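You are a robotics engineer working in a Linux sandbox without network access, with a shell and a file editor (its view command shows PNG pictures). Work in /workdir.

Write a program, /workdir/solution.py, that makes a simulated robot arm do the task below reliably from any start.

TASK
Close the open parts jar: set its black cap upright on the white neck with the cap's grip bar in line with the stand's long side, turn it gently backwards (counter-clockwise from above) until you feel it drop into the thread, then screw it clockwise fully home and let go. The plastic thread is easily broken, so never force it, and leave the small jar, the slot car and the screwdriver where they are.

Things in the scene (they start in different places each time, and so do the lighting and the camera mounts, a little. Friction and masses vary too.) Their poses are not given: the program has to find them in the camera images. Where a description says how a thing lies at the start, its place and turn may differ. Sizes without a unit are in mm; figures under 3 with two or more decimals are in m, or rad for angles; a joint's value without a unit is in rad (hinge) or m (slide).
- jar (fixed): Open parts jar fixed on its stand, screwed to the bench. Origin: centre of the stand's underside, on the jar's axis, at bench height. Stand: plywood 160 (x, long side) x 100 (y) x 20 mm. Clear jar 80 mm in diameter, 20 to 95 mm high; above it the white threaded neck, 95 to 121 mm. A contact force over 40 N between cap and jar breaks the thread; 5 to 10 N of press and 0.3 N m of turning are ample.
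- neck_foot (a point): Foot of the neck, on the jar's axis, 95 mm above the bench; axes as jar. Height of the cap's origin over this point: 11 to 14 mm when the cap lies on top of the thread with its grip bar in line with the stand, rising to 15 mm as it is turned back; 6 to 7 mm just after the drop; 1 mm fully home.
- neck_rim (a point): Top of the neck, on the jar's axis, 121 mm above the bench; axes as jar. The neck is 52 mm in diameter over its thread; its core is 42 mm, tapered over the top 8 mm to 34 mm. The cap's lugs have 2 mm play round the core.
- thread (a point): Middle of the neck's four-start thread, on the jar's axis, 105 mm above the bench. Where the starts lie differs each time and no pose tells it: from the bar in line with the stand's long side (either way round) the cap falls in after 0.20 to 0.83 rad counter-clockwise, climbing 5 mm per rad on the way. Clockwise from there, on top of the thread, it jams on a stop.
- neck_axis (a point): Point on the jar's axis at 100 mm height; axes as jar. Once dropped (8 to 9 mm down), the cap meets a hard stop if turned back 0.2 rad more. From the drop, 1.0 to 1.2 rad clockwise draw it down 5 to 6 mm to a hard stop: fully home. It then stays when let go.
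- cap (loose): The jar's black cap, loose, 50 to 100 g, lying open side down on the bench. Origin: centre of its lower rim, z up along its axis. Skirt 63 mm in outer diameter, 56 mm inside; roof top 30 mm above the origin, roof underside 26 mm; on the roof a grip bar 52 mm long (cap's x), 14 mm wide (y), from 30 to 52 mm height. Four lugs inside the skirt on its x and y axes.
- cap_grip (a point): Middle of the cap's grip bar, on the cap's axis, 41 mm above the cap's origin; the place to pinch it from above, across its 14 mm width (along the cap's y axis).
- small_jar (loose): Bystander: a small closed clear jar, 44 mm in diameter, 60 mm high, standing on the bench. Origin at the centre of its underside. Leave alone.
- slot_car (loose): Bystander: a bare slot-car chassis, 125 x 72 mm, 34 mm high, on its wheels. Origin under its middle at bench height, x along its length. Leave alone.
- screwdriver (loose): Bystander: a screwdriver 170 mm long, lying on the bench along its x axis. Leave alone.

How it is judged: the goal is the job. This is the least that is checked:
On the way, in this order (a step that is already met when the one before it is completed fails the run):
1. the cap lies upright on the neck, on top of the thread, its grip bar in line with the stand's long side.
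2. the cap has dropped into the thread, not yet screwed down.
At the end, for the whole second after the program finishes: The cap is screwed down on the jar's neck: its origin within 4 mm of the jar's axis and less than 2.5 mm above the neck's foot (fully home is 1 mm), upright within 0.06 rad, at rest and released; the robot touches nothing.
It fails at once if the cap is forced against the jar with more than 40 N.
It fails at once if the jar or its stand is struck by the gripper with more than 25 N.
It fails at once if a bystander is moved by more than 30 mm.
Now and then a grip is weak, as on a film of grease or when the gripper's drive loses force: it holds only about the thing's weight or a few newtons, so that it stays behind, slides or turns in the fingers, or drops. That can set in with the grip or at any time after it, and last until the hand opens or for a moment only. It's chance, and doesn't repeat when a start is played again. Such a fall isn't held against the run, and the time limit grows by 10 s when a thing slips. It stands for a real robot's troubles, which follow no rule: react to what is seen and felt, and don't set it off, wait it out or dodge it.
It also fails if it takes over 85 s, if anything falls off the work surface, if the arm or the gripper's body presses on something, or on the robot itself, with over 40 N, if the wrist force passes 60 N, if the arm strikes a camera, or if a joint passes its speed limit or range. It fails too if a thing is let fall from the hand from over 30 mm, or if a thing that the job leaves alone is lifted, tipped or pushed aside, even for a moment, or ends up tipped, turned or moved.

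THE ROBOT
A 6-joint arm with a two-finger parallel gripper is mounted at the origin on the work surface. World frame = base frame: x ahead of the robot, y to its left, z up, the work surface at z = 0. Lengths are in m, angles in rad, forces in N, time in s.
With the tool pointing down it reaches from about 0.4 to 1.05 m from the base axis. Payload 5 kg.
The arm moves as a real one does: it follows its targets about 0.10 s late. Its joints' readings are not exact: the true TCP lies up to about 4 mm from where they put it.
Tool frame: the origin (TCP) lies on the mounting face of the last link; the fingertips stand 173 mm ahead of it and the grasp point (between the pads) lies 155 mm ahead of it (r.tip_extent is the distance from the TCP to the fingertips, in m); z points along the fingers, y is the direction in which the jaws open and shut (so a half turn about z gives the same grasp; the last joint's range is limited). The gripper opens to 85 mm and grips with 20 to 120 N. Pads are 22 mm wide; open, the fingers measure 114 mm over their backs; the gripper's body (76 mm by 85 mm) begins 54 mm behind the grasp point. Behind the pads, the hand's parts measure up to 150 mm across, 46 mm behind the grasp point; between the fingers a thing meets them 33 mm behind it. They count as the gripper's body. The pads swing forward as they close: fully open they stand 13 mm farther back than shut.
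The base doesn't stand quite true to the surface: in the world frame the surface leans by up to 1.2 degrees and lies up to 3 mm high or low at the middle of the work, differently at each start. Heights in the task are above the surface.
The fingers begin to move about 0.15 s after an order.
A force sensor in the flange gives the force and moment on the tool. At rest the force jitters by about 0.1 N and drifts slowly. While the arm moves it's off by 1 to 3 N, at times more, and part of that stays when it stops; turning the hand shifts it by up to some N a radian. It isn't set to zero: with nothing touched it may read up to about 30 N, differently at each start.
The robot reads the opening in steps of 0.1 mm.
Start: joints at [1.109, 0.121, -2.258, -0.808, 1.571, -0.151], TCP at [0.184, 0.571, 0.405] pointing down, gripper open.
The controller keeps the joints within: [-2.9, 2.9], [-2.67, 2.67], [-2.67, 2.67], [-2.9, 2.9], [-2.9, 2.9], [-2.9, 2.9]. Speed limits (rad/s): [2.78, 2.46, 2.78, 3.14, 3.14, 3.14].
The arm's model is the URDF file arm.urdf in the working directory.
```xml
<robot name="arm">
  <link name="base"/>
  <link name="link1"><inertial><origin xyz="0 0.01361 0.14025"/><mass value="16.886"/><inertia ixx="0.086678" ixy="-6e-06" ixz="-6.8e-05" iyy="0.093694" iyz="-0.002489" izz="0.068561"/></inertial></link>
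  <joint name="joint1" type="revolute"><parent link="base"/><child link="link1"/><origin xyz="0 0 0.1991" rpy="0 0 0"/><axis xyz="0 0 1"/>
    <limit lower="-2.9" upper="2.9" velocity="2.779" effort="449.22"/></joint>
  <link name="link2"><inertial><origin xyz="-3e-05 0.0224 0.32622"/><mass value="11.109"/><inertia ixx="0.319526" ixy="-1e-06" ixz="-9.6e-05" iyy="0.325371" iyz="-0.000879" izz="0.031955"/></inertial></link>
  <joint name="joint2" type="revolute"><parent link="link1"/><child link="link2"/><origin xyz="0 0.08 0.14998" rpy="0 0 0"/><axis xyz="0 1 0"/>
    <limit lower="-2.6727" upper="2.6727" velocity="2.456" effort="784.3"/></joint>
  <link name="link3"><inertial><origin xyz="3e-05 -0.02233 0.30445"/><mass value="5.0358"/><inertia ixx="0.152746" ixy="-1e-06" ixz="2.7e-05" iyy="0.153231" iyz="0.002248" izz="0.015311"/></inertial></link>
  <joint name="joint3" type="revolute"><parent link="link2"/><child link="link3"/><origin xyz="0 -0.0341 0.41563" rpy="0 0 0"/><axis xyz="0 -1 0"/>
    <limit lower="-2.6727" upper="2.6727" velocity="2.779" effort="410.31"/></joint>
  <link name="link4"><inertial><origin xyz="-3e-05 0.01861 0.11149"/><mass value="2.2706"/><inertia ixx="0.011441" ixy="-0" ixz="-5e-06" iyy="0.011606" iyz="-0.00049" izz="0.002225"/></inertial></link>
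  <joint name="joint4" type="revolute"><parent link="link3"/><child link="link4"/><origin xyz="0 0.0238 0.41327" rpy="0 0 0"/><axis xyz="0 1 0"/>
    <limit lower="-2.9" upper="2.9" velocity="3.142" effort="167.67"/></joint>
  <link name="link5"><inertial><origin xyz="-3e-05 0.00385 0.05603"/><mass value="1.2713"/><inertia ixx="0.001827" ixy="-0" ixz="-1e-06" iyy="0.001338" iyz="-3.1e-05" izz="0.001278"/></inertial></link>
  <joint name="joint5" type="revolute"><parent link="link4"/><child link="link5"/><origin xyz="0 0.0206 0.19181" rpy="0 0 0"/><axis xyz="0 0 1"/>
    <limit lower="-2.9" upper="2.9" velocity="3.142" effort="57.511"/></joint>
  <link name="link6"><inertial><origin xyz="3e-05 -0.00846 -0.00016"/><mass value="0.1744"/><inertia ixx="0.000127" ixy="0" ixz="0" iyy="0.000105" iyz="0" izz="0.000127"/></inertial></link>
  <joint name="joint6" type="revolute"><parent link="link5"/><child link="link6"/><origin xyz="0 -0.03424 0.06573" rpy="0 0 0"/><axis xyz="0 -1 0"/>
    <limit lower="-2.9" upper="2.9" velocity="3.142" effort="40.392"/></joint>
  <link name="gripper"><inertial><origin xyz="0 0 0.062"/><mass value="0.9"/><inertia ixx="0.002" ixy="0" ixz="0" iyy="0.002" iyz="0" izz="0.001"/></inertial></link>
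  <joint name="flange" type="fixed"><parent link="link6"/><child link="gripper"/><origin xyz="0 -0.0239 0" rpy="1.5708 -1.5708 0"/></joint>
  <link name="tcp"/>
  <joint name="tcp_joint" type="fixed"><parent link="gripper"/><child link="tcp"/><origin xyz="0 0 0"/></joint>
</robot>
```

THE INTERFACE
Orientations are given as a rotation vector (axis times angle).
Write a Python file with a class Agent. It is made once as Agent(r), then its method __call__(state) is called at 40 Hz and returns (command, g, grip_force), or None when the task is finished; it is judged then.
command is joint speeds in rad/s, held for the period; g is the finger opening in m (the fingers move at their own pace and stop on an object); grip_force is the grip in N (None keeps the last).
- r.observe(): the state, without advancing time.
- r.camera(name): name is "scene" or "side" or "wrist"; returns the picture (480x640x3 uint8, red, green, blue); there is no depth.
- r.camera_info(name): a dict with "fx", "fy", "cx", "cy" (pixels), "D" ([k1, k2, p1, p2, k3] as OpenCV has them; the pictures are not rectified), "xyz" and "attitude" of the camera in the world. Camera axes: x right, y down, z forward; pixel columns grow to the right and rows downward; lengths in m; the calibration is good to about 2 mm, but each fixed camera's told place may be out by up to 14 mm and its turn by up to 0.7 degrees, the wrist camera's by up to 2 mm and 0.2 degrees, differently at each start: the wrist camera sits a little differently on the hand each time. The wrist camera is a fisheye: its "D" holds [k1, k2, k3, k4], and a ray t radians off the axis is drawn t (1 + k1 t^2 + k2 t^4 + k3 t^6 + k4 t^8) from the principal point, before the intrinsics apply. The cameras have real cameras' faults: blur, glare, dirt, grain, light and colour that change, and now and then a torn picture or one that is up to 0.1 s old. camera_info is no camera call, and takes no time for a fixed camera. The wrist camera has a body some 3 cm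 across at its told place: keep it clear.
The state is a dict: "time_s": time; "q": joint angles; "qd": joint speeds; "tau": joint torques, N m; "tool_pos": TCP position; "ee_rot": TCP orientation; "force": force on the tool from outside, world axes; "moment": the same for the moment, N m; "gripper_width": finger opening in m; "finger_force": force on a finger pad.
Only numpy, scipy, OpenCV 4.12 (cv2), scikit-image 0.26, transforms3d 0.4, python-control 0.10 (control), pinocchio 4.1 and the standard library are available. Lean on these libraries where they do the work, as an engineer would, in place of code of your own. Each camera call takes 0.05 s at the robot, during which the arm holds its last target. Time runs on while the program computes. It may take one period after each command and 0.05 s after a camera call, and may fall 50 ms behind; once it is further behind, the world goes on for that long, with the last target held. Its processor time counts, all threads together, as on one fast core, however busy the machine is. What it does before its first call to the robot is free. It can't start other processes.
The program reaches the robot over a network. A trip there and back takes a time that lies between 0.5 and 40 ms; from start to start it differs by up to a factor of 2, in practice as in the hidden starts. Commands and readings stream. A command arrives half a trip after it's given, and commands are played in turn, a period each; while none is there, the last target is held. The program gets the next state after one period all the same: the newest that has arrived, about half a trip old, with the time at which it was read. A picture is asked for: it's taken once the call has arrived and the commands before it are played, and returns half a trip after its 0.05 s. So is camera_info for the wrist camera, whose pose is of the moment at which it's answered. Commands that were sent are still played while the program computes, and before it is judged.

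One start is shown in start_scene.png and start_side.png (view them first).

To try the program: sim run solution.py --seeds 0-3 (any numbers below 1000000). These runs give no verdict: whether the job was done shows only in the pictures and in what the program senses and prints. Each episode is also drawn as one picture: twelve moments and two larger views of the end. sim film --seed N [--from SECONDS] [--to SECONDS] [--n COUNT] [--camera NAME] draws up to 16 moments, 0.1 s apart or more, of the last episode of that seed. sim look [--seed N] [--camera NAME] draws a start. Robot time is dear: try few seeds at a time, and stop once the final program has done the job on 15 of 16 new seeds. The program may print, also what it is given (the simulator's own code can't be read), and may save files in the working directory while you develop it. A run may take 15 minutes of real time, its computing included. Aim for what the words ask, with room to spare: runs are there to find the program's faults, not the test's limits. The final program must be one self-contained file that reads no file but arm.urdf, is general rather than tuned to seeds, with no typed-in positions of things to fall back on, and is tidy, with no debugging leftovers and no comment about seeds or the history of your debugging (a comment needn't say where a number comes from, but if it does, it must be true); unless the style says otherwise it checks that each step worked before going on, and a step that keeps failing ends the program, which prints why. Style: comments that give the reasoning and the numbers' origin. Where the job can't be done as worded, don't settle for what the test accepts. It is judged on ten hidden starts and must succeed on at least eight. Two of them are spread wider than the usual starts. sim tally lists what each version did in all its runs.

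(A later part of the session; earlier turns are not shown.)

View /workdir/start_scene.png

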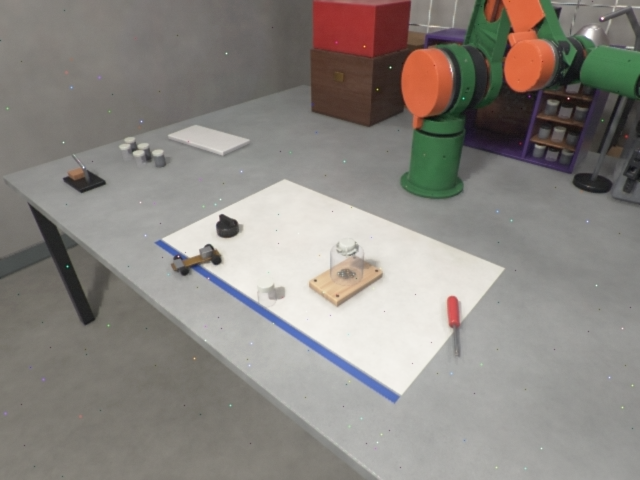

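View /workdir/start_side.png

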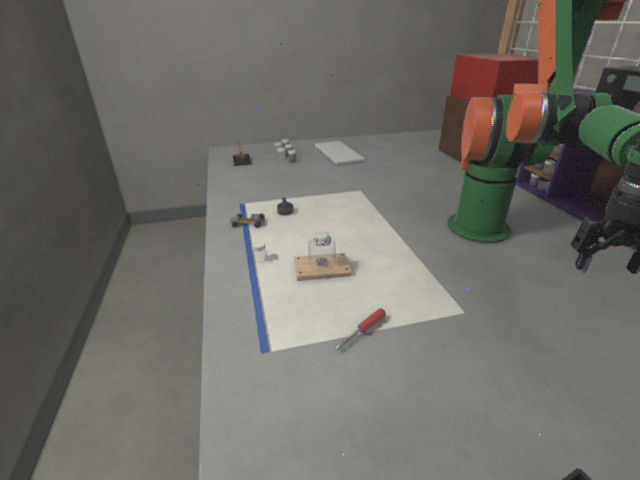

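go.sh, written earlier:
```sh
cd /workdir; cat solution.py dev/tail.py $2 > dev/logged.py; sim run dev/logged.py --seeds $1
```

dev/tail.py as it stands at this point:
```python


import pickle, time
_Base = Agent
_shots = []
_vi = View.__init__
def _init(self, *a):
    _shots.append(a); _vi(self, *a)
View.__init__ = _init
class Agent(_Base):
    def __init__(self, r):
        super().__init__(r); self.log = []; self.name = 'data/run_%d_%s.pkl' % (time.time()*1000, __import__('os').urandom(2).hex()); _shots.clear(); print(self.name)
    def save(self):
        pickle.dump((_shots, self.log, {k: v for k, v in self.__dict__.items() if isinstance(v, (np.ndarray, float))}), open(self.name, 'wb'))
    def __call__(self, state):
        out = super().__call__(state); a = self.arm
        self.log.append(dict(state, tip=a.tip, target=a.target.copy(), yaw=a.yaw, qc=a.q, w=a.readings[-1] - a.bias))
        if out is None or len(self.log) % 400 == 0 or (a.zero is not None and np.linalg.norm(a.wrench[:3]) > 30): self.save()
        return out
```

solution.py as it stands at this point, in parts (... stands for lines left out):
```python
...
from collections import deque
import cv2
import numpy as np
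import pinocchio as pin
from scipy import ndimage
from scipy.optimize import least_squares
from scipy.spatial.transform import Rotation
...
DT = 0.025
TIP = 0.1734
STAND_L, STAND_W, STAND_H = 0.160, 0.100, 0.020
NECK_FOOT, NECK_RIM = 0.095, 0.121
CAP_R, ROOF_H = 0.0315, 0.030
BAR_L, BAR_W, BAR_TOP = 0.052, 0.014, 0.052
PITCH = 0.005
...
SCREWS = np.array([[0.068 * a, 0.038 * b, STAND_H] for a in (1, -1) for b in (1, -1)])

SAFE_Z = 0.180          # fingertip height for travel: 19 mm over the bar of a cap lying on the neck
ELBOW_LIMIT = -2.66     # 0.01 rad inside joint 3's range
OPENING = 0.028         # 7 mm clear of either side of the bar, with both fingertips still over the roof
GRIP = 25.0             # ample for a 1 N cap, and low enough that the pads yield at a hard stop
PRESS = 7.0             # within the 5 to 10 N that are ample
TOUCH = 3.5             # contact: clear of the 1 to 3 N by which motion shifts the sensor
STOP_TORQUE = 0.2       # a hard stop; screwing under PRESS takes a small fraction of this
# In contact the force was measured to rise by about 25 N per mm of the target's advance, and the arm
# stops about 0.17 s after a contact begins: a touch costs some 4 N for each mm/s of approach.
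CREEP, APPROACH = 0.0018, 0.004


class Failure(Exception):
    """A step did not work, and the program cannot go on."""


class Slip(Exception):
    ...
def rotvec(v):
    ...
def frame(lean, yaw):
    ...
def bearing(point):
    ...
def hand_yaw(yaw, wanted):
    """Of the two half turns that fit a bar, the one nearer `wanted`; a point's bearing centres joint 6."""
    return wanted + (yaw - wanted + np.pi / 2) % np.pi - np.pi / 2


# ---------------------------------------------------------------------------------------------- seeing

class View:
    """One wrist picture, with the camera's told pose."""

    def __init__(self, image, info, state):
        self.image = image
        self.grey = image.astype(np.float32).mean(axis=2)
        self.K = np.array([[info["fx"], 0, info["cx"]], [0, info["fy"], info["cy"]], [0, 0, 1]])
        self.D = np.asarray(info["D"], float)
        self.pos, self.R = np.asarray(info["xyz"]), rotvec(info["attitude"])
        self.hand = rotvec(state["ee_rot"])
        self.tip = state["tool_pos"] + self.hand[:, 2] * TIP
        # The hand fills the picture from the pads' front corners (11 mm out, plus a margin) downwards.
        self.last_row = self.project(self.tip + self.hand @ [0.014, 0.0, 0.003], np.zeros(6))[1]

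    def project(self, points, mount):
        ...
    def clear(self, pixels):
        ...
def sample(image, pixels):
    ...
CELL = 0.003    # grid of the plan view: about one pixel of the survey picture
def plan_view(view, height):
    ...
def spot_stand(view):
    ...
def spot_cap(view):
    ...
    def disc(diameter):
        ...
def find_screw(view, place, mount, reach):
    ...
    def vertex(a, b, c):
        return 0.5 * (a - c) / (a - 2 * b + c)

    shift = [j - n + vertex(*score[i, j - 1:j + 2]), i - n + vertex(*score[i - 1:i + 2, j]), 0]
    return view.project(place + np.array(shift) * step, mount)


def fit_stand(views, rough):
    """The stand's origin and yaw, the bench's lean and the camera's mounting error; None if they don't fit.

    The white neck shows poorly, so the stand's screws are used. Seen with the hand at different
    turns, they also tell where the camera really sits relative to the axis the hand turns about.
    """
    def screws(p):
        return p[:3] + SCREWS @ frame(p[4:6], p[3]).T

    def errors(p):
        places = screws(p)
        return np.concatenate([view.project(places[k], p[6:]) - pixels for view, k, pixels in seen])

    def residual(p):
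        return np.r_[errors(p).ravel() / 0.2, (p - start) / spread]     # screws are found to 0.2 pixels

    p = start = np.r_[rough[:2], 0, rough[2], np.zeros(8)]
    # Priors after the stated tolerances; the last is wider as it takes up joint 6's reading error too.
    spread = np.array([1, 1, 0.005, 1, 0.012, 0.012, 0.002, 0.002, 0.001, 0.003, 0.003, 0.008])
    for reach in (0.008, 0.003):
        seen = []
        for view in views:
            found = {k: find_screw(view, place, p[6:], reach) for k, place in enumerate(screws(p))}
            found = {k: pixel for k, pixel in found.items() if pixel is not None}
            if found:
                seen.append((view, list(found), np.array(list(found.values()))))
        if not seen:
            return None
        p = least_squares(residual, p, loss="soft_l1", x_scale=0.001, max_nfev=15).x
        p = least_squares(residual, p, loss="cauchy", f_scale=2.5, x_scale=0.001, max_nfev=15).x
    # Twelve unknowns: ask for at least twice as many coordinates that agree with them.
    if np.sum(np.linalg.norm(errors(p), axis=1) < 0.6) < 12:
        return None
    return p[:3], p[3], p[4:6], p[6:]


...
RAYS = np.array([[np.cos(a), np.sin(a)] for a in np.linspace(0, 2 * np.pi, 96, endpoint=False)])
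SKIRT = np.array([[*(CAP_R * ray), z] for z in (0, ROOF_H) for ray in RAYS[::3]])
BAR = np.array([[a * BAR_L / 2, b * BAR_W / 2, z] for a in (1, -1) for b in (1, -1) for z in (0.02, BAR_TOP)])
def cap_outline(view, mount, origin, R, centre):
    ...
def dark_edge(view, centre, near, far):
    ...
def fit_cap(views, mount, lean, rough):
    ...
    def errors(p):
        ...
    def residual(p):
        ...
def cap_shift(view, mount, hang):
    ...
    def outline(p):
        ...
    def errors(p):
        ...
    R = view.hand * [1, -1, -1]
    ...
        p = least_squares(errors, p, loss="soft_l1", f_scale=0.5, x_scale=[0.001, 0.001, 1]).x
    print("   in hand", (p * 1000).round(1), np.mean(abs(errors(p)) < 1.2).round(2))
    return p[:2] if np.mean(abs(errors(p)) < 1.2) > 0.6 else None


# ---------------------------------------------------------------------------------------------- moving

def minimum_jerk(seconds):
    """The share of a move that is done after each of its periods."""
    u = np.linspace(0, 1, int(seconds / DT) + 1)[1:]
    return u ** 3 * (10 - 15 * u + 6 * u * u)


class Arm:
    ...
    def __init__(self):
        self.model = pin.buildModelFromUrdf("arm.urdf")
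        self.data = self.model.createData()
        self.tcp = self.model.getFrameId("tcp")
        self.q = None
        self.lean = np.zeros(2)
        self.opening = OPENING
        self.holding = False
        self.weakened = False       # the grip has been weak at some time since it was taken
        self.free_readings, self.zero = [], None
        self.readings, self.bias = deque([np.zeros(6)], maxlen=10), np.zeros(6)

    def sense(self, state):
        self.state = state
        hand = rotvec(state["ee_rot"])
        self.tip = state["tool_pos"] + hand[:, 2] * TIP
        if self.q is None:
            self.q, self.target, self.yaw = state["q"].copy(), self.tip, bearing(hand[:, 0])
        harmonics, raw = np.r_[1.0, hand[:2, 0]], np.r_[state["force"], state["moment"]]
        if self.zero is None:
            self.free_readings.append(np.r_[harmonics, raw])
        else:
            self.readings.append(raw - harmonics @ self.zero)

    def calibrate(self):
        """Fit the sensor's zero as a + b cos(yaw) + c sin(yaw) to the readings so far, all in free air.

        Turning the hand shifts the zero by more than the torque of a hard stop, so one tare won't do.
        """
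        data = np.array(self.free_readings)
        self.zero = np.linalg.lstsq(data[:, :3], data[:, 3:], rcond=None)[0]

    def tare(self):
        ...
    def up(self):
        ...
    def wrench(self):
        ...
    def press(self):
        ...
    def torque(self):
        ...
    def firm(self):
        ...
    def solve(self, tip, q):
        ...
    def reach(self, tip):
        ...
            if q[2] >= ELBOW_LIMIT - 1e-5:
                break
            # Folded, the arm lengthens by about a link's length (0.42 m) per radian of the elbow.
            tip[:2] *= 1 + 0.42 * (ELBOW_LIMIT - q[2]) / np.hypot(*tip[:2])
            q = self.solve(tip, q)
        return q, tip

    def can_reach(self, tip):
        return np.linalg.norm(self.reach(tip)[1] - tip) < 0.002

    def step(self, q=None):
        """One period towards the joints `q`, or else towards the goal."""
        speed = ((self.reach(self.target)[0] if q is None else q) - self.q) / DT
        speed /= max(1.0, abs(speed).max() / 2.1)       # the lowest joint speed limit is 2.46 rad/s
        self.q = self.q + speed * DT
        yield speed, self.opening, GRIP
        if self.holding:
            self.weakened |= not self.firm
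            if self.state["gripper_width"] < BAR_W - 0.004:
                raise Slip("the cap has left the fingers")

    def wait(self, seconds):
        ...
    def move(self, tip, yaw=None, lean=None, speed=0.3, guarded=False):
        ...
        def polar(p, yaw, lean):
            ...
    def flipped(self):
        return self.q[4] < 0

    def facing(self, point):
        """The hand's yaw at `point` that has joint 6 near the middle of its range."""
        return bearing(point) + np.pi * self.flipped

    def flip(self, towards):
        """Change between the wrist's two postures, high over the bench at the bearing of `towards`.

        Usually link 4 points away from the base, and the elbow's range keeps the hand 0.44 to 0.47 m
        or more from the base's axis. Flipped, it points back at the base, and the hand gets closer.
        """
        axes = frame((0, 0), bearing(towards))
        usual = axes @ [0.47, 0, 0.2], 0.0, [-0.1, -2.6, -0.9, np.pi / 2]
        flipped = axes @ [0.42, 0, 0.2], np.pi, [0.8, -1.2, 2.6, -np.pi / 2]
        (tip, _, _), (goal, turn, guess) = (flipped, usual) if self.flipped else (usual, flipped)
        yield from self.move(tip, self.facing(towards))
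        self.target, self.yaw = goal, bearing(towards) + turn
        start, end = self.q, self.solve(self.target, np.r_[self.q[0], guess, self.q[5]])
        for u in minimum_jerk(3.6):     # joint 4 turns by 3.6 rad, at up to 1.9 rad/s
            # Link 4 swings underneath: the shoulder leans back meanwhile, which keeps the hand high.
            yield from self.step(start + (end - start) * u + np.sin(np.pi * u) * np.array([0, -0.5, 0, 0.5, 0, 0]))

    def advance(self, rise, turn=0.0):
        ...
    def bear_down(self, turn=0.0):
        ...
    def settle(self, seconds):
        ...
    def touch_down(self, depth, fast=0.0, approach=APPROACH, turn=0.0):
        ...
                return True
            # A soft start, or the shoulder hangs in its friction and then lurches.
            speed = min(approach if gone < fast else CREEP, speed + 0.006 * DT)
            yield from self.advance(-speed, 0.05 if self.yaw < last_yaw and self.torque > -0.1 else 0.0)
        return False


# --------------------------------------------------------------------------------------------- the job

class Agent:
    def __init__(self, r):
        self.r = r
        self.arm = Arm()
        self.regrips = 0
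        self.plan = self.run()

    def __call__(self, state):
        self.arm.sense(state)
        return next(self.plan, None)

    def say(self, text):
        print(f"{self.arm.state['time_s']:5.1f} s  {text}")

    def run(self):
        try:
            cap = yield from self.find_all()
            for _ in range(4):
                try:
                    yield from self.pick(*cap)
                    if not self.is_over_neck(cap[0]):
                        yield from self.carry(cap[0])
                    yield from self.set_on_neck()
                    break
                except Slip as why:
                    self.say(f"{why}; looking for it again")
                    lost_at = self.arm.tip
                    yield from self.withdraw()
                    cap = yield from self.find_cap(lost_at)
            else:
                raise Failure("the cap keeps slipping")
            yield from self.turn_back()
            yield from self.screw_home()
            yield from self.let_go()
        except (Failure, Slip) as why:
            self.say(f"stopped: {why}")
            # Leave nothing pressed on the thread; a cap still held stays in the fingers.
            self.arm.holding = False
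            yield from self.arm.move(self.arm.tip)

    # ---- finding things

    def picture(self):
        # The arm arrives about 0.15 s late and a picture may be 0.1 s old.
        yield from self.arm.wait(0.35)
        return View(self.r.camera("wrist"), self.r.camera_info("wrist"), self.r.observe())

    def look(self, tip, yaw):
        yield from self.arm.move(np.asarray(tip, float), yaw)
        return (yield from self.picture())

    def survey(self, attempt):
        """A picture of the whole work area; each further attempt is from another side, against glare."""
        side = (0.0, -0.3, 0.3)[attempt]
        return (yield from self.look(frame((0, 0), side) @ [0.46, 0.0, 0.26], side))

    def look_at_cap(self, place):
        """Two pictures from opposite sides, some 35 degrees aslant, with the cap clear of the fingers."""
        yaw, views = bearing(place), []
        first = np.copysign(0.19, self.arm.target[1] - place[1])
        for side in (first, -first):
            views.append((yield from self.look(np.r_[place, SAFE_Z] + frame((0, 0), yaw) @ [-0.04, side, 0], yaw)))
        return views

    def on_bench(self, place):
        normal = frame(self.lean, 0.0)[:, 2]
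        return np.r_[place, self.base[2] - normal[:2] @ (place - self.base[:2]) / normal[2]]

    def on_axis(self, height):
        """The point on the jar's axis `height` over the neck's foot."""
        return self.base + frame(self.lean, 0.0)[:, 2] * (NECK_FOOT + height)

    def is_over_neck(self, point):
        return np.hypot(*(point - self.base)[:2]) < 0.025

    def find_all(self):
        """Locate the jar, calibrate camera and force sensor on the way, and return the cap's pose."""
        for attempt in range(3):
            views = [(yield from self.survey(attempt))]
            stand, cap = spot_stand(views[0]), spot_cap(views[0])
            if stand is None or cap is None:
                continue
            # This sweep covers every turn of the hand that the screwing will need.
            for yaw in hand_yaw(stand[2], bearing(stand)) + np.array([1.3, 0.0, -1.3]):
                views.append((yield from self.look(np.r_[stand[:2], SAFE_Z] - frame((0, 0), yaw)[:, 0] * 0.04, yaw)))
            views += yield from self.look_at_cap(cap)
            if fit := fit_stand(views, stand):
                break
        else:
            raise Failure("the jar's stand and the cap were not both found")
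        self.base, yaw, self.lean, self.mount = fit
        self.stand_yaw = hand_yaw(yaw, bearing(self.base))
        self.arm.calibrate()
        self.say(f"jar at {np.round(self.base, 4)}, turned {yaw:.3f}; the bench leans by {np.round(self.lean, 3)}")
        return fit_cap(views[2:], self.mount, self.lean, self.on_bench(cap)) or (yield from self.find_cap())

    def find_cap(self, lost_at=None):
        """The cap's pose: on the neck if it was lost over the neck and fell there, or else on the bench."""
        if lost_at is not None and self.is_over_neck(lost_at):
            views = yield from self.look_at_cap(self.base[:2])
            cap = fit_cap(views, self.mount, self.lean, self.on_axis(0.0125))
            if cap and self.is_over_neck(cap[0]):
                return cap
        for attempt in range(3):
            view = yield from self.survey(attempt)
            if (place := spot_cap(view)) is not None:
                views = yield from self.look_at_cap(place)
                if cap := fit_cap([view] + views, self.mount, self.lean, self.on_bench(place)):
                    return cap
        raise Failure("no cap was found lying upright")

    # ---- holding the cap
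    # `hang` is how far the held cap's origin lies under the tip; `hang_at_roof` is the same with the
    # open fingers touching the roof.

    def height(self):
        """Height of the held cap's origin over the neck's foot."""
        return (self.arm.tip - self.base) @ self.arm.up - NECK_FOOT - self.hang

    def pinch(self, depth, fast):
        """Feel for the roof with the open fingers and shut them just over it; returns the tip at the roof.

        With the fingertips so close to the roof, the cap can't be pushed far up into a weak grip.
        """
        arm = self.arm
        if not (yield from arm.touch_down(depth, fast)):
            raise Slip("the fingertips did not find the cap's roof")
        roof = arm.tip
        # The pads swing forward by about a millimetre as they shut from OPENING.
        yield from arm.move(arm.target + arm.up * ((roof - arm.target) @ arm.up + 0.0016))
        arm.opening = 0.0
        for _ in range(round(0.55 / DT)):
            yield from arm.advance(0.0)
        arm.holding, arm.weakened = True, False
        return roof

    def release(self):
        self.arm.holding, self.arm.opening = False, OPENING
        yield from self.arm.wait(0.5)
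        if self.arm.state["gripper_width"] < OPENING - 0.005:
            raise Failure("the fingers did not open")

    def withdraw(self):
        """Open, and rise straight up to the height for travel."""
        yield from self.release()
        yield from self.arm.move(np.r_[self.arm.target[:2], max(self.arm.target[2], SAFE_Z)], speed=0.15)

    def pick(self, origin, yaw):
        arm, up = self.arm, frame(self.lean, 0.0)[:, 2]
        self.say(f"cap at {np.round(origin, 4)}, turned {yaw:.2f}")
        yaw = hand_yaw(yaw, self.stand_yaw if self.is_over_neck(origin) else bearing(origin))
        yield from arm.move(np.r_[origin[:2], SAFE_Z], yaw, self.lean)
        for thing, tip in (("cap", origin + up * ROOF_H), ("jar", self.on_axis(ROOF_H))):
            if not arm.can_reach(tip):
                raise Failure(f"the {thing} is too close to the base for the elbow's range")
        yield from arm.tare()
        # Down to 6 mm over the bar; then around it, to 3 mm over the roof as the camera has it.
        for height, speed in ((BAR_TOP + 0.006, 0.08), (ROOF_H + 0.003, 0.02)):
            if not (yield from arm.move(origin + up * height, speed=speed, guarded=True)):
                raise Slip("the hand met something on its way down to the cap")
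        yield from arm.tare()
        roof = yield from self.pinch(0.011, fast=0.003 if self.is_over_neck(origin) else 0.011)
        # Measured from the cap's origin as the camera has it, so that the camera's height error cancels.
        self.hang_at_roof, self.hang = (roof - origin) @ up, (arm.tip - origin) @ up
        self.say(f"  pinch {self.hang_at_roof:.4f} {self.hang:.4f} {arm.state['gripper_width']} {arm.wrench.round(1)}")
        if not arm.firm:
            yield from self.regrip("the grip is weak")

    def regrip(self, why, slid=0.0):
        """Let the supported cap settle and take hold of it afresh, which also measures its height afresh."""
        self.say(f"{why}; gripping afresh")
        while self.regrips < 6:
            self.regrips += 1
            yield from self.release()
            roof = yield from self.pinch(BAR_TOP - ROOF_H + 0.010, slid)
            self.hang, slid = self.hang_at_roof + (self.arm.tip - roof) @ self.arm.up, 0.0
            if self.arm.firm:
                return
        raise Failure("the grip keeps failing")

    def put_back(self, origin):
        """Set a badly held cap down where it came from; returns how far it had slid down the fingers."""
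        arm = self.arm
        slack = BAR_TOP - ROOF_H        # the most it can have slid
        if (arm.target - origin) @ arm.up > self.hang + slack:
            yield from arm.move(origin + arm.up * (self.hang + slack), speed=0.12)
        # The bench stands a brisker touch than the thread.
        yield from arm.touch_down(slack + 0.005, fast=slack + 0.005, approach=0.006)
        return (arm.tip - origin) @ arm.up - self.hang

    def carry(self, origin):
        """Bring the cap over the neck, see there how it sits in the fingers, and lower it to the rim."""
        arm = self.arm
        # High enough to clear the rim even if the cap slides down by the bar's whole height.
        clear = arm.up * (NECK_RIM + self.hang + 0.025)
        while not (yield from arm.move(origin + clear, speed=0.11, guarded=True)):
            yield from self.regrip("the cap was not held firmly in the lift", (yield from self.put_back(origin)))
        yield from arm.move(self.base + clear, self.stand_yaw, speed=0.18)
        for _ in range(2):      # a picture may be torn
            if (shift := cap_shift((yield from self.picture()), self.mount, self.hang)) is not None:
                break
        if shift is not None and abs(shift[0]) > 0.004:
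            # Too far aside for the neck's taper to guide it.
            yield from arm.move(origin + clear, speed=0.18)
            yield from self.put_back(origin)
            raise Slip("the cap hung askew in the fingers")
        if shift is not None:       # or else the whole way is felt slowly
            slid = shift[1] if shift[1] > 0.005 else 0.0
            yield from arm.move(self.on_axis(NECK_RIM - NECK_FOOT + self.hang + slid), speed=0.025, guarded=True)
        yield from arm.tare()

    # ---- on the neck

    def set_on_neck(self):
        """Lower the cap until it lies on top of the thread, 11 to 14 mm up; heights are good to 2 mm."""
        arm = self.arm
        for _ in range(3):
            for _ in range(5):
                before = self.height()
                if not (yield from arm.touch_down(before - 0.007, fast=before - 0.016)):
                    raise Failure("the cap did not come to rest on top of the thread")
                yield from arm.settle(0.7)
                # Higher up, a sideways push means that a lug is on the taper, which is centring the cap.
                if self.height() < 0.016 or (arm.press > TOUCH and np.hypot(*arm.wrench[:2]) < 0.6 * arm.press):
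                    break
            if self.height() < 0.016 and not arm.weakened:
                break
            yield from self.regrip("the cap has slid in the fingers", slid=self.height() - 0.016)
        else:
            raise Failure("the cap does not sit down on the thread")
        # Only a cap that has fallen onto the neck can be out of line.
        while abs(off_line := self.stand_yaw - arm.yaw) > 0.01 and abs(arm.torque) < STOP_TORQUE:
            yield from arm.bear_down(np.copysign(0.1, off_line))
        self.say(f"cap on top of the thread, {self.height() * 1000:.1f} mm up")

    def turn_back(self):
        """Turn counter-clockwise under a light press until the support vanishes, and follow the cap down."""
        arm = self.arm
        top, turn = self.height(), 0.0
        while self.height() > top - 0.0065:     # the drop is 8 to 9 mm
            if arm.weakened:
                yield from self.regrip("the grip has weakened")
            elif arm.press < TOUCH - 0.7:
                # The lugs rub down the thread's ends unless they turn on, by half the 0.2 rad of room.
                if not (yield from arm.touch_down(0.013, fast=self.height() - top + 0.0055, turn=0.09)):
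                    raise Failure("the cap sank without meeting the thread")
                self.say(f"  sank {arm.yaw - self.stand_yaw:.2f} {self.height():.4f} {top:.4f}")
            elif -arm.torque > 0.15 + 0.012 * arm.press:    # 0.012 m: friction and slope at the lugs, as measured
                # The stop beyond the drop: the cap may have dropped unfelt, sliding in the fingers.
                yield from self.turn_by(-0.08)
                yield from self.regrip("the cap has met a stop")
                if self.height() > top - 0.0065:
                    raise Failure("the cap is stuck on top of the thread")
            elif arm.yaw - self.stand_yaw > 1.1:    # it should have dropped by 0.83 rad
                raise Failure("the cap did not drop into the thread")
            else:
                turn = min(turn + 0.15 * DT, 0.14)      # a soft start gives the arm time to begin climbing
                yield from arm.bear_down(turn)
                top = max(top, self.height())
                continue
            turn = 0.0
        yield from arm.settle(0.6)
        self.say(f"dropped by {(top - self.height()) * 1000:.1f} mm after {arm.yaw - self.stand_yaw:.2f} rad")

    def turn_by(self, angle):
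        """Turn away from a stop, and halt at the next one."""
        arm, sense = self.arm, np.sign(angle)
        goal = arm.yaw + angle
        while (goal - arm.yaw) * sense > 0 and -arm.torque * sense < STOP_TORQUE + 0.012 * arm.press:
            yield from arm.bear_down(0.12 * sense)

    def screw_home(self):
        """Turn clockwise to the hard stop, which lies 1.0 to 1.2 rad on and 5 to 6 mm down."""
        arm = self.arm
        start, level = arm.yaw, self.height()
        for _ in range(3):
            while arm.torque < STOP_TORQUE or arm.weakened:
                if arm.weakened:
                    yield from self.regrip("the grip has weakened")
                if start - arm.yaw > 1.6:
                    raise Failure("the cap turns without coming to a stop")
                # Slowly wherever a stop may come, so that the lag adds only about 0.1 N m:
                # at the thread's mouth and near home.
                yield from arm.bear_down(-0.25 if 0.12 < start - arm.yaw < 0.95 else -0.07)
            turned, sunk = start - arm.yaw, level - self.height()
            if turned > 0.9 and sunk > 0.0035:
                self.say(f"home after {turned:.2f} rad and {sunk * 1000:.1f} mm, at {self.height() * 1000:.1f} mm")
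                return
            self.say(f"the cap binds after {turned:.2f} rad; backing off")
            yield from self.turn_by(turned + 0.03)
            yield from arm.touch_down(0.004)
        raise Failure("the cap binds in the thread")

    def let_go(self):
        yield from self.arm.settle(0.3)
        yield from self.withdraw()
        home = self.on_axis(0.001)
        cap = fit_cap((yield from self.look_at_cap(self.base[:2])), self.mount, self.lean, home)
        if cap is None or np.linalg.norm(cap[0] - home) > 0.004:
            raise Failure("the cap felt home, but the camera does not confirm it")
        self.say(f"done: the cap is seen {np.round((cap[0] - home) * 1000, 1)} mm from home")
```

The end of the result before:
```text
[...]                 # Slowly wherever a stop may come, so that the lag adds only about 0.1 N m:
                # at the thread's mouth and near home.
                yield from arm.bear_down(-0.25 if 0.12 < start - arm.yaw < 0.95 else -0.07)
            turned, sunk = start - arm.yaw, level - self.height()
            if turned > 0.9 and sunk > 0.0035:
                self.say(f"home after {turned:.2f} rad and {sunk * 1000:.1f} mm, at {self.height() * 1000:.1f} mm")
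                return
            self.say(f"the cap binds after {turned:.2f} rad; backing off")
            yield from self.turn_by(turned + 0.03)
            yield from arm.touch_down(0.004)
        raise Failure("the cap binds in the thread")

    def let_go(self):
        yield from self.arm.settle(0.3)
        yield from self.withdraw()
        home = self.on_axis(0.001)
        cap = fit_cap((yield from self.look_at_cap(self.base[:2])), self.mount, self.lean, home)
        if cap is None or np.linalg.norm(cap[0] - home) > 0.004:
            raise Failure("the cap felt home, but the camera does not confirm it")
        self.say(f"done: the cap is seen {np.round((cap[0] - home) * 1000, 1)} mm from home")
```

```bash
cd /workdir; python - <<'EOF'
s=open('solution.py').read()
def rep(a,b):
    global s
    assert s.count(a)==1,(s.count(a),a); s=s.replace(a,b)
def between(a,b,new):
    global s
    i=s.index(a);j=s.index(b,i) if b else len(s); s=s[:i]+new+s[j:]

# view mask with the cap in hand
rep("def __init__(self, image, info, state):","def __init__(self, image, info, state, holding):")
rep('''        # The hand fills the picture from the pads' front corners (11 mm out, plus a margin) downwards.
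        self.last_row = self.project(self.tip + self.hand @ [0.014, 0.0, 0.003], np.zeros(6))[1]''',
'''        # The picture is blocked from the held cap's rim, or else the pads' front corners, downwards.
        front = np.array([CAP_R, 0.0, ROOF_H] if holding else [0.011, 0.0, 0.0]) + [0.003, 0.0, 0.003]
        self.last_row = self.project(self.tip + self.hand @ front, np.zeros(6))[1]''')
rep("self.r.observe())","self.r.observe(), self.arm.holding)")

# stand fit with known lean and mount
rep("def fit_stand(views, rough):","def fit_stand(views, rough, known=None):")
rep('''turns, they also tell where the camera really sits relative to the axis the hand turns about.
''','''turns, they also tell where the camera really sits relative to the axis the hand turns about.
    `known` is the lean and mounting error from an earlier fit, if there is one.
''')
between("    p = start = np.r_[rough[:2], 0","    for reach in",'''    if known is None:
        # Priors after the stated tolerances; the last is wider as it takes up joint 6's reading error too.
        start, spread = np.zeros(8), np.r_[0.012, 0.012, 0.002, 0.002, 0.001, 0.003, 0.003, 0.008]
    else:
        start, spread = np.concatenate(known), np.r_[0.003, 0.003, [0.0002] * 3, [0.001] * 3]
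    start, spread = np.r_[rough[:2], 0, rough[2], start], np.r_[1, 1, 0.005, 1, spread]
    p = start
''')
rep('''    # Twelve unknowns: ask for at least twice as many coordinates that agree with them.
    if np.sum(np.linalg.norm(errors(p), axis=1) < 0.6) < 12:''','''    # Ask for twice as many agreeing coordinates as there are unknowns.
    if np.sum(np.linalg.norm(errors(p), axis=1) < 0.6) < (12 if known is None else 6):''')

# sensor calibration
rep("self.free_readings, self.zero = [], None","self.free_readings, self.zero = [], np.zeros((3, 6))")
rep('''        if self.zero is None:
            self.free_readings.append(np.r_[harmonics, raw])
        else:
            self.readings.append(raw - harmonics @ self.zero)
''','''        self.free_readings.append(np.r_[harmonics, raw])
        self.readings.append(raw - harmonics @ self.zero)
''')
rep('''to the readings so far, all in free air.''','''to `free_readings`, taken in free air.''')
s=s.replace('free_readings','history').replace('to `history`, taken in free air.','to `history`, which must be free of contact.')
between("    def can_reach(","    def step(","")
rep('''        if self.holding:
            self.weakened |= not self.firm
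            if self.state["gripper_width"] < BAR_W - 0.004:''','''        if self.holding:
            self.weakened |= not self.firm
            # A move in joint space is finished first: halfway, the hand is nowhere near its goal.
            if self.state["gripper_width"] < BAR_W - 0.004 and q is None:''')
between("    def flip(self","        start, end = self.q,",'''    def take_posture_for(self, tip):
        """Change, if need be, to the one of the wrist's two postures that can work at `tip`.

        Usually link 4 points away from the base. Flipped, it points back at the base, and the hand
        reaches closer in, but no farther out than 0.52 m. The change is made high over the bench.
        """
        if is_close_in(tip) == self.flipped:
            return
        # For each posture: where to change, the hand's yaw from the bearing, and a guess at joints 2 to 5.
        axes = frame((0, 0), bearing(tip))
        usual = axes @ [0.47, 0, 0.2], 0.0, [-0.1, -2.6, -0.9, np.pi / 2]
        flipped = axes @ [0.42, 0, 0.2], np.pi, [0.8, -1.2, 2.6, -np.pi / 2]
        (before, _, _), (after, turn, guess) = (flipped, usual) if self.flipped else (usual, flipped)
        yield from self.move(before, self.facing(tip))
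        self.target, self.yaw = after, bearing(tip) + turn
''')
rep('''def minimum_jerk(seconds):''','''def is_close_in(tip):
    """Whether the elbow's range keeps the wrist's usual posture from `tip`.

    From the arm's model: 0.445 m at the cap's height and 0.464 m at the neck's, plus 6 mm for the lean.
    """
    return np.hypot(tip[0], tip[1]) < np.interp(tip[2], [0.03, 0.11], [0.451, 0.470])


def minimum_jerk(seconds):''')
rep('''    """Of the two half turns that fit a bar, the one nearer `wanted`; a point's bearing centres joint 6."""''','''    """Of the two turns of the hand that fit a bar lying at `yaw`, the one nearer `wanted`."""''')

between("# --------------------------------------------------------------------------------------------- the job",None,
'''# --------------------------------------------------------------------------------------------- the job

class Agent:
    def __init__(self, r):
        self.r = r
        self.arm = Arm()
        self.regrips = 0
        self.plan = self.run()

    def __call__(self, state):
        self.arm.sense(state)
        return next(self.plan, None)

    def say(self, text):
        print(f"{self.arm.state['time_s']:5.1f} s  {text}")

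    def run(self):
        try:
            yield from self.fetch((yield from self.find_all()))
            yield from self.close()
            yield from self.let_go()
        except (Failure, Slip) as why:
            self.say(f"stopped: {why}")
            # Leave nothing pressed; a cap that is still held stays in the fingers.
            self.arm.holding = False
            yield from self.arm.move(self.arm.tip)

    def fetch(self, cap):
        """Get the cap onto the top of the thread, finding it again whenever it is lost."""
        for _ in range(4):
            try:
                yield from self.pick(*cap)
                if not self.is_over_neck(cap[0]):
                    yield from self.carry(cap[0])
                return (yield from self.set_on_neck())
            except Slip as why:
                self.say(f"{why}; looking for it again")
                lost_at = self.arm.tip
                yield from self.withdraw()
                cap = yield from self.find_cap(lost_at)
        raise Failure("the cap keeps slipping")

    def close(self):
        """Turn back to the drop and screw home; if the cap binds, back off and see where it really is."""
        dropped = False
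        for _ in range(3):
            if not dropped:
                yield from self.turn_back()
            start = self.arm.yaw
            if (yield from self.screw_home()):
                return
            yield from self.turn_by(start - self.arm.yaw)
            yield from self.regrip("the cap bound before it was home")
            dropped = self.height() < 0.009     # 6 to 7 mm in the thread, 11 mm or more on top of it
        raise Failure("the cap binds in the thread")

    # ---- finding things

    def picture(self):
        # The arm arrives about 0.15 s late and a picture may be 0.1 s old.
        yield from self.arm.wait(0.35)
        return View(self.r.camera("wrist"), self.r.camera_info("wrist"), self.r.observe(), self.arm.holding)

    def look(self, tip, yaw):
        yield from self.arm.move(tip, yaw)
        return (yield from self.picture())

    def survey(self, attempt):
        """A picture of the whole work area; each further attempt is from another side, against glare."""
        side = (0.0, -0.3, 0.3)[attempt]
        tip = frame((0, 0), side) @ [0.48, 0.0, 0.27]
        yield from self.arm.take_posture_for(tip)
        return (yield from self.look(tip, side))

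    def look_at_stand(self, place, yaw, turns):
        """Pictures from over the stand with the hand at several turns from `yaw`, 40 mm back for a clear view."""
        views = []
        for turn in turns:
            tip = np.r_[place, SAFE_Z] - 0.04 * frame((0, 0), yaw + turn)[:, 0]
            views.append((yield from self.look(tip, yaw + turn)))
        return views

    def look_at_cap(self, place):
        """Two pictures from opposite sides, 30 degrees or more aslant, the hand turned a little towards the cap."""
        yaw, views = self.arm.facing(place), []
        across = frame((0, 0), yaw)[:, 1]
        nearer = np.copysign(1, (self.arm.target[:2] - place) @ across[:2])
        for side in (nearer, -nearer):
            views.append((yield from self.look(np.r_[place, SAFE_Z] + 0.2 * side * across, yaw - 0.25 * side)))
        return views

    @property
    def up(self):
        return frame(self.lean, 0.0)[:, 2]

    def on_bench(self, place):
        return np.r_[place, self.base[2] - self.up[:2] @ (place - self.base[:2]) / self.up[2]]

    def on_axis(self, height):
        """The point on the jar's axis `height` over the neck's foot."""
        return self.base + self.up * (NECK_FOOT + height)

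    def is_over_neck(self, point):
        return np.hypot(*(point - self.base)[:2]) < 0.025

    def adopt(self, fit):
        """Take over a fit of the stand, and calibrate the force sensor on the turns made for it."""
        self.base, yaw, self.lean, self.mount = fit
        self.stand_yaw = hand_yaw(yaw, self.arm.facing(self.base))
        self.fitted_flipped = self.arm.flipped
        self.arm.calibrate()
        self.say(f"jar at {np.round(self.base * 1000, 1)} mm, turned {yaw:.3f}, leaning {np.round(self.lean, 3)}")

    def find_all(self):
        """Locate the jar, and return the cap's pose."""
        for attempt in range(3):
            views = [(yield from self.survey(attempt))]
            stand, place = spot_stand(views[0]), spot_cap(views[0])
            if stand is None or place is None:
                continue
            # This sweep covers every turn of the hand that the screwing will need.
            views += yield from self.look_at_stand(stand[:2], hand_yaw(stand[2], bearing(stand)), (1.3, 0.0, -1.3))
            views += yield from self.look_at_cap(place)
            if fit := fit_stand(views, stand):
                break
        else:
            raise Failure("the jar's stand and the cap were not both found")
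        self.adopt(fit)
        cap = fit_cap(views[2:], self.mount, self.lean, self.on_bench(place))
        if cap and is_close_in(cap[0]):
            cap = yield from self.examine_cap(cap[0])
        return cap or (yield from self.find_cap())

    def find_jar_again(self):
        """In the other posture the joints' reading errors add up differently, by several millimetres."""
        self.arm.history.clear()
        yaw, views = hand_yaw(self.stand_yaw, self.arm.facing(self.base)), []
        for turns in ((1.1, -1.1, 0.0), (0.6, -0.6)):
            views += yield from self.look_at_stand(self.base[:2], yaw, turns)
            if fit := fit_stand(views, np.r_[self.base[:2], yaw], (self.lean, self.mount)):
                return self.adopt(fit)
        raise Failure("the jar's stand was not found again")

    def examine_cap(self, rough):
        """The pose of the cap near `rough`, measured in the posture it will be picked in; or None."""
        yield from self.arm.take_posture_for(rough)
        return fit_cap((yield from self.look_at_cap(rough[:2])), self.mount, self.lean, rough)

    def find_cap(self, lost_at=None):
        """The cap's pose: on the neck if it was lost over the neck and fell there, or else on the bench."""
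        if lost_at is not None and self.is_over_neck(lost_at):
            cap = yield from self.examine_cap(self.on_axis(0.0125))
            if cap and self.is_over_neck(cap[0]):
                return cap
        for attempt in range(3):
            place = spot_cap((yield from self.survey(attempt)))
            if place is not None and (cap := (yield from self.examine_cap(self.on_bench(place)))):
                return cap
        raise Failure("no cap was found lying upright")

    # ---- holding the cap
    # `hang` is how far the held cap's origin lies under the tip; `hang_at_roof` is the same with the
    # open fingers touching the roof.

    def height(self):
        """Height of the held cap's origin over the neck's foot."""
        return (self.arm.tip - self.base) @ self.up - NECK_FOOT - self.hang

    def pinch(self, depth, fast):
        """Feel for the roof with the open fingers and shut them just over it; returns the tip at the roof.

        With the fingertips so close to the roof, the cap can't be pushed far up into a weak grip.
        """
        arm = self.arm
        if not (yield from arm.touch_down(depth, fast)):
            raise Slip("the fingertips did not find the cap's roof")
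        roof = arm.tip
        # The pads swing forward by under a millimetre as they shut from OPENING.
        yield from arm.move(arm.target + self.up * ((roof - arm.target) @ self.up + 0.001))
        arm.opening = 0.0
        for _ in range(round(0.55 / DT)):
            yield from arm.advance(0.0)
        arm.holding, arm.weakened = True, False
        return roof

    def release(self):
        self.arm.holding, self.arm.opening = False, OPENING
        yield from self.arm.wait(0.5)
        if self.arm.state["gripper_width"] < OPENING - 0.005:
            raise Failure("the fingers did not open")

    def withdraw(self):
        """Open, and rise straight up to the height for travel."""
        yield from self.release()
        yield from self.arm.move(np.r_[self.arm.target[:2], max(self.arm.target[2], SAFE_Z)], speed=0.15)

    def pick(self, origin, yaw):
        arm = self.arm
        self.say(f"cap at {np.round(origin * 1000, 1)} mm, turned {yaw:.2f}")
        yaw = hand_yaw(yaw, self.stand_yaw if self.is_over_neck(origin) else arm.facing(origin))
        yield from arm.move(np.r_[origin[:2], SAFE_Z], yaw, self.lean)
        yield from arm.tare()
        # Down to 6 mm over the bar; then around it, to 3 mm over the roof as the camera has it.
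        for height, speed in ((BAR_TOP + 0.006, 0.08), (ROOF_H + 0.003, 0.02)):
            if not (yield from arm.move(origin + self.up * height, speed=speed, guarded=True)):
                raise Slip("the hand met something on its way down to the cap")
        yield from arm.tare()
        roof = yield from self.pinch(0.011, fast=0.003 if self.is_over_neck(origin) else 0.011)
        # Measured from the cap's origin as the camera has it, so that the camera's height error cancels.
        self.hang_at_roof, self.hang = (roof - origin) @ self.up, (arm.tip - origin) @ self.up
        if not arm.firm:
            yield from self.regrip("the grip is weak")

    def regrip(self, why, slid=0.0):
        """Let the supported cap settle and take hold of it afresh, which also measures its height afresh."""
        self.say(f"{why}; gripping afresh")
        while self.regrips < 6:
            self.regrips += 1
            yield from self.release()
            roof = yield from self.pinch(BAR_TOP - ROOF_H + 0.010, fast=slid)
            self.hang, slid = self.hang_at_roof + (self.arm.tip - roof) @ self.up, 0.0
            if self.arm.firm:
                return
        raise Failure("the grip keeps failing")

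    def put_back(self, origin):
        """Set a badly held cap down where it came from; returns how far it had slid down the fingers."""
        arm = self.arm
        slack = BAR_TOP - ROOF_H        # the most it can have slid
        if (arm.target - origin) @ self.up > self.hang + slack:
            yield from arm.move(origin + self.up * (self.hang + slack), speed=0.12)
        # The bench stands a brisker touch than the thread.
        yield from arm.touch_down(slack + 0.005, fast=slack + 0.005, approach=0.006)
        return (arm.tip - origin) @ self.up - self.hang

    def carry(self, origin):
        """Bring the cap over the neck, see there how it sits in the fingers, and lower it to the rim."""
        arm = self.arm
        # High enough to clear the rim even if the cap slides down by the bar's whole height.
        clear = self.up * (NECK_RIM + self.hang + 0.025)
        while not (yield from arm.move(origin + clear, speed=0.11, guarded=True)):
            yield from self.regrip("the grip weakened in the lift", (yield from self.put_back(origin)))
        yield from arm.take_posture_for(self.on_axis(ROOF_H))
        if arm.flipped != self.fitted_flipped:
            yield from self.find_jar_again()
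        yield from arm.move(self.base + clear, self.stand_yaw, self.lean, speed=0.18)
        for _ in range(2):      # a picture may be torn
            if (shift := cap_shift((yield from self.picture()), self.mount, self.hang)) is not None:
                break
        if shift is not None and abs(shift[0]) > 0.004:
            # Too far aside to leave it to the neck's taper.
            yield from arm.take_posture_for(origin)
            yield from arm.move(origin + clear, speed=0.18)
            yield from self.put_back(origin)
            raise Slip("the cap hung askew in the fingers")
        if shift is not None:       # or else the whole way down is felt slowly
            slid = shift[1] if shift[1] > 0.005 else 0.0    # the picture gives it to about 3 mm
            yield from arm.move(self.on_axis(NECK_RIM - NECK_FOOT + self.hang + slid), speed=0.025, guarded=True)
        yield from arm.tare()

    # ---- on the neck

    def set_on_neck(self):
        """Lower the cap until it lies on top of the thread, its bar in line with the stand."""
        arm = self.arm
        # It should stop 11 to 14 mm up. Allow 3 mm of error, and 2 mm more for a cap pushed up the fingers.
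        lowest, highest = 0.006, 0.017
        for _ in range(3):
            for _ in range(5):
                if not (yield from arm.touch_down(self.height() - lowest, fast=self.height() - highest + 0.001)):
                    raise Failure("the cap did not come to rest on top of the thread")
                yield from arm.settle(0.7)
                # Higher up, a sideways push means that a lug is on the taper, which is centring the cap.
                if arm.press > TOUCH and (self.height() < highest or np.hypot(*arm.wrench[:2]) < 0.6 * arm.press):
                    break
            if self.height() < highest and not arm.weakened:
                break
            yield from self.regrip("the cap has moved in the fingers", slid=self.height() - highest)
        else:
            raise Failure("the cap does not sit down on the thread")
        # Only a cap that has fallen onto the neck can be out of line.
        if abs(self.stand_yaw - arm.yaw) > 0.02:
            yield from self.turn_by(self.stand_yaw - arm.yaw)
            yield from arm.settle(0.5)
        self.say(f"cap on top of the thread, {self.height() * 1000:.1f} mm up")

    def turn_by(self, angle):
        """Turn the pressed cap by `angle`, or up to a stop."""
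        arm, sense = self.arm, np.sign(angle)
        goal = arm.yaw + angle
        while (goal - arm.yaw) * sense > 0 and -arm.torque * sense < STOP_TORQUE + DRAG * arm.press:
            yield from arm.bear_down(0.12 * sense)

    def turn_back(self):
        """Turn counter-clockwise under a light press until the support vanishes, and follow the cap down."""
        arm = self.arm
        top, turn = self.height(), 0.0
        while self.height() > top - DROP:
            if arm.weakened:
                yield from self.regrip("the grip has weakened")
            elif arm.press < TOUCH - 0.7:
                # The lugs rub down the thread's ends unless they turn on, by half the 0.2 rad of room.
                if not (yield from arm.touch_down(0.013, fast=self.height() - top + 0.0055, turn=0.09)):
                    raise Failure("the cap sank without meeting the thread")
            elif -arm.torque > STOP_TORQUE - 0.05 + DRAG * arm.press:
                # The stop beyond the drop: the cap may have dropped unfelt, sliding in the fingers.
                yield from self.turn_by(-0.08)
                yield from self.regrip("the cap has met a stop")
            elif arm.yaw - self.stand_yaw > 1.15:   # the drop comes by 0.83 rad, the stop 0.2 rad later
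                raise Failure("the cap did not drop into the thread")
            else:
                turn = min(turn + 0.15 * DT, 0.14)      # a soft start gives the arm time to begin climbing
                yield from arm.bear_down(turn)
                top = max(top, self.height())
                continue
            turn = 0.0
        yield from arm.settle(0.6)
        self.say(f"dropped by {(top - self.height()) * 1000:.1f} mm after {arm.yaw - self.stand_yaw:.2f} rad back")

    def screw_home(self):
        """Turn clockwise to a hard stop; True if it is home, which lies 1.0 to 1.2 rad on and 5 to 6 mm down."""
        arm = self.arm
        start, level = arm.yaw, self.height()
        while arm.torque < STOP_TORQUE or arm.weakened:
            if arm.weakened:
                yield from self.regrip("the grip has weakened")
            if start - arm.yaw > 1.6:
                raise Failure("the cap turns without coming to a stop")
            # Slowly wherever a stop may come, so that the lag adds only about 0.1 N m:
            # at the thread's mouth and near home.
            yield from arm.bear_down(-0.25 if 0.12 < start - arm.yaw < 0.95 else -0.07)
        turned, sunk = start - arm.yaw, level - self.height()
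        self.say(f"stop after {turned:.2f} rad and {sunk * 1000:.1f} mm down, {self.height() * 1000:.1f} mm up")
        return turned > 0.9 and sunk > 0.003 and self.height() < 0.006

    def let_go(self):
        """Open, rise, and see that the cap has stayed home."""
        yield from self.arm.settle(0.3)
        yield from self.withdraw()
        if self.arm.state["time_s"] > 79:       # the look takes 4 s, and 85 s is all that is certain
            return self.say("done: the cap was felt home; no time is left to look at it")
        home = self.on_axis(0.001)
        cap = yield from self.examine_cap(home)
        if cap is None or np.linalg.norm(cap[0] - home) > 0.004:
            raise Failure("the cap was felt home, but the camera does not confirm it")
        self.say(f"done: the cap is seen {np.round((cap[0] - home) * 1000, 1)} mm from home")
''')
rep('''takes a small fraction of this
''','''takes a small fraction of this
DRAG = 0.012            # torque per newton of press when climbing the thread, as measured
DROP = 0.0065           # sinking by this much counts as the drop of 8 to 9 mm
''')
rep("[0.03, 0.11], [0.451, 0.470])","[0.03, 0.09], [0.451, 0.470])")
open('solution.py','w').write(s)
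EOF
sed -i 's/a.zero is not None and /a.zero.any() and /' dev/tail.py
bash dev/go.sh 156,103,141,146
```

```text
seed 156: ran (60.05 s, 0.47 s of it while the program computed)
  peaks (forces smoothed over 0.04 s; joint_speed as a share of its limit): {'wrist_N': 12.32, 'joint_speed': 0.67}
  printed:
    data/run_1799219333340_5bfb.pkl
     10.9 s  jar at [423.   15.1  -0.8] mm, turned -0.341, leaning [-0.005 -0.006]
       cap fit [ 5.9960e+02 -9.8400e+01 -1.1000e+00  1.5341e+03 -1.5750e+02] 384 0.9
     10.9 s  cap at [599.6 -98.4  -1.1] mm, turned 1.53
     30.4 s  jar at [424.   14.7   1.3] mm, turned 2.801, leaning [-0.005 -0.006]
       in hand [ 3.000e-01 -1.000e-01  3.607e+02] 0.76
     39.6 s  cap on top of the thread, 11.1 mm up
     46.9 s  dropped by 8.3 mm after 0.40 rad back
     53.5 s  stop after 1.06 rad and 5.1 mm down, -1.1 mm up
       cap fit [ 424.3   15.5   97.4 2193.5 -578.2] 192 0.94
     58.5 s  done: the cap is seen [0.9 0.4 0.2] mm from home
seed 103: stopped at 20.93 s: the force at the wrist passed 60 N (20.93 s, 0.38 s of it while the program computed)
  peaks (forces smoothed over 0.04 s; joint_speed as a share of its limit): {'wrist_N': 60.42, 'joint_speed': 0.62}
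  printed:
    data/run_1799219333338_4d24.pkl
     11.2 s  jar at [459.6  55.6  -3.8] mm, turned 0.289, leaning [-0.002 -0.01 ]
       cap fit [ 397.3 -328.2    2.5  374.5  -60.3] 277 0.54
       cap fit [ 393.8 -331.    -3.3 1618.1 -585.7] 192 0.65
     16.8 s  cap at [ 393.8 -331.    -3.3] mm, turned 1.62
     20.9 s  the hand met something on its way down to the cap; looking for it again
seed 141: ran (50.59 s, 0.46 s of it while the program computed)
  peaks (forces smoothed over 0.04 s; joint_speed as a share of its limit): {'wrist_N': 15.91, 'joint_speed': 0.63}
  printed:
    data/run_1799219333335_cf0d.pkl
     10.7 s  jar at [602.7  69.    3. ] mm, turned -0.256, leaning [-0.     0.009]
       cap fit [ 453.9 -118.     4.3 2505.9 -306.6] 288 0.96
     10.7 s  cap at [ 453.9 -118.     4.3] mm, turned 2.51
       in hand [-8.0000e-01  2.1000e+00 -1.0324e+03] 0.8
     28.4 s  cap on top of the thread, 13.4 mm up
     36.8 s  dropped by 7.8 mm after 0.61 rad back
     43.8 s  stop after 1.08 rad and 5.5 mm down, 2.0 mm up
       cap fit [ 604.4   68.5   99.9 2428.  -506.9] 192 0.87
     49.0 s  done: the cap is seen [ 0.8 -0.6  0.8] mm from home
seed 146: ran (34.25 s, 0.51 s of it while the program computed)
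  peaks (forces smoothed over 0.04 s; joint_speed as a share of its limit): {'wrist_N': 1.47, 'joint_speed': 0.63}
  printed:
    data/run_1799219333335_ab27.pkl
     11.7 s  jar at [544.2 -19.8  -1.2] mm, turned -0.133, leaning [-0.008  0.004]
       cap fit [ 9.5380e+02  2.8070e+02 -1.9000e+00  3.0836e+03 -1.4010e+02] 203 0.45
       cap fit [ 950.3  327.1   13.5 1780.1 -630.7] 153 0.42
       cap fit [943.6 303.3   1.3  88.1 879.9] 135 0.41
       cap fit [940.3 361.6  -7.9 523.2 739.4] 150 0.51
     32.2 s  stopped: no cap was found lying upright
seed 103 drawn, picture: /workdir/pics/film_21_103.png
seed 141 drawn, picture: /workdir/pics/film_21_141.png
seed 146 drawn, picture: /workdir/pics/film_21_146.png
seed 156 drawn, picture: /workdir/pics/film_21_156.png
4 run
```

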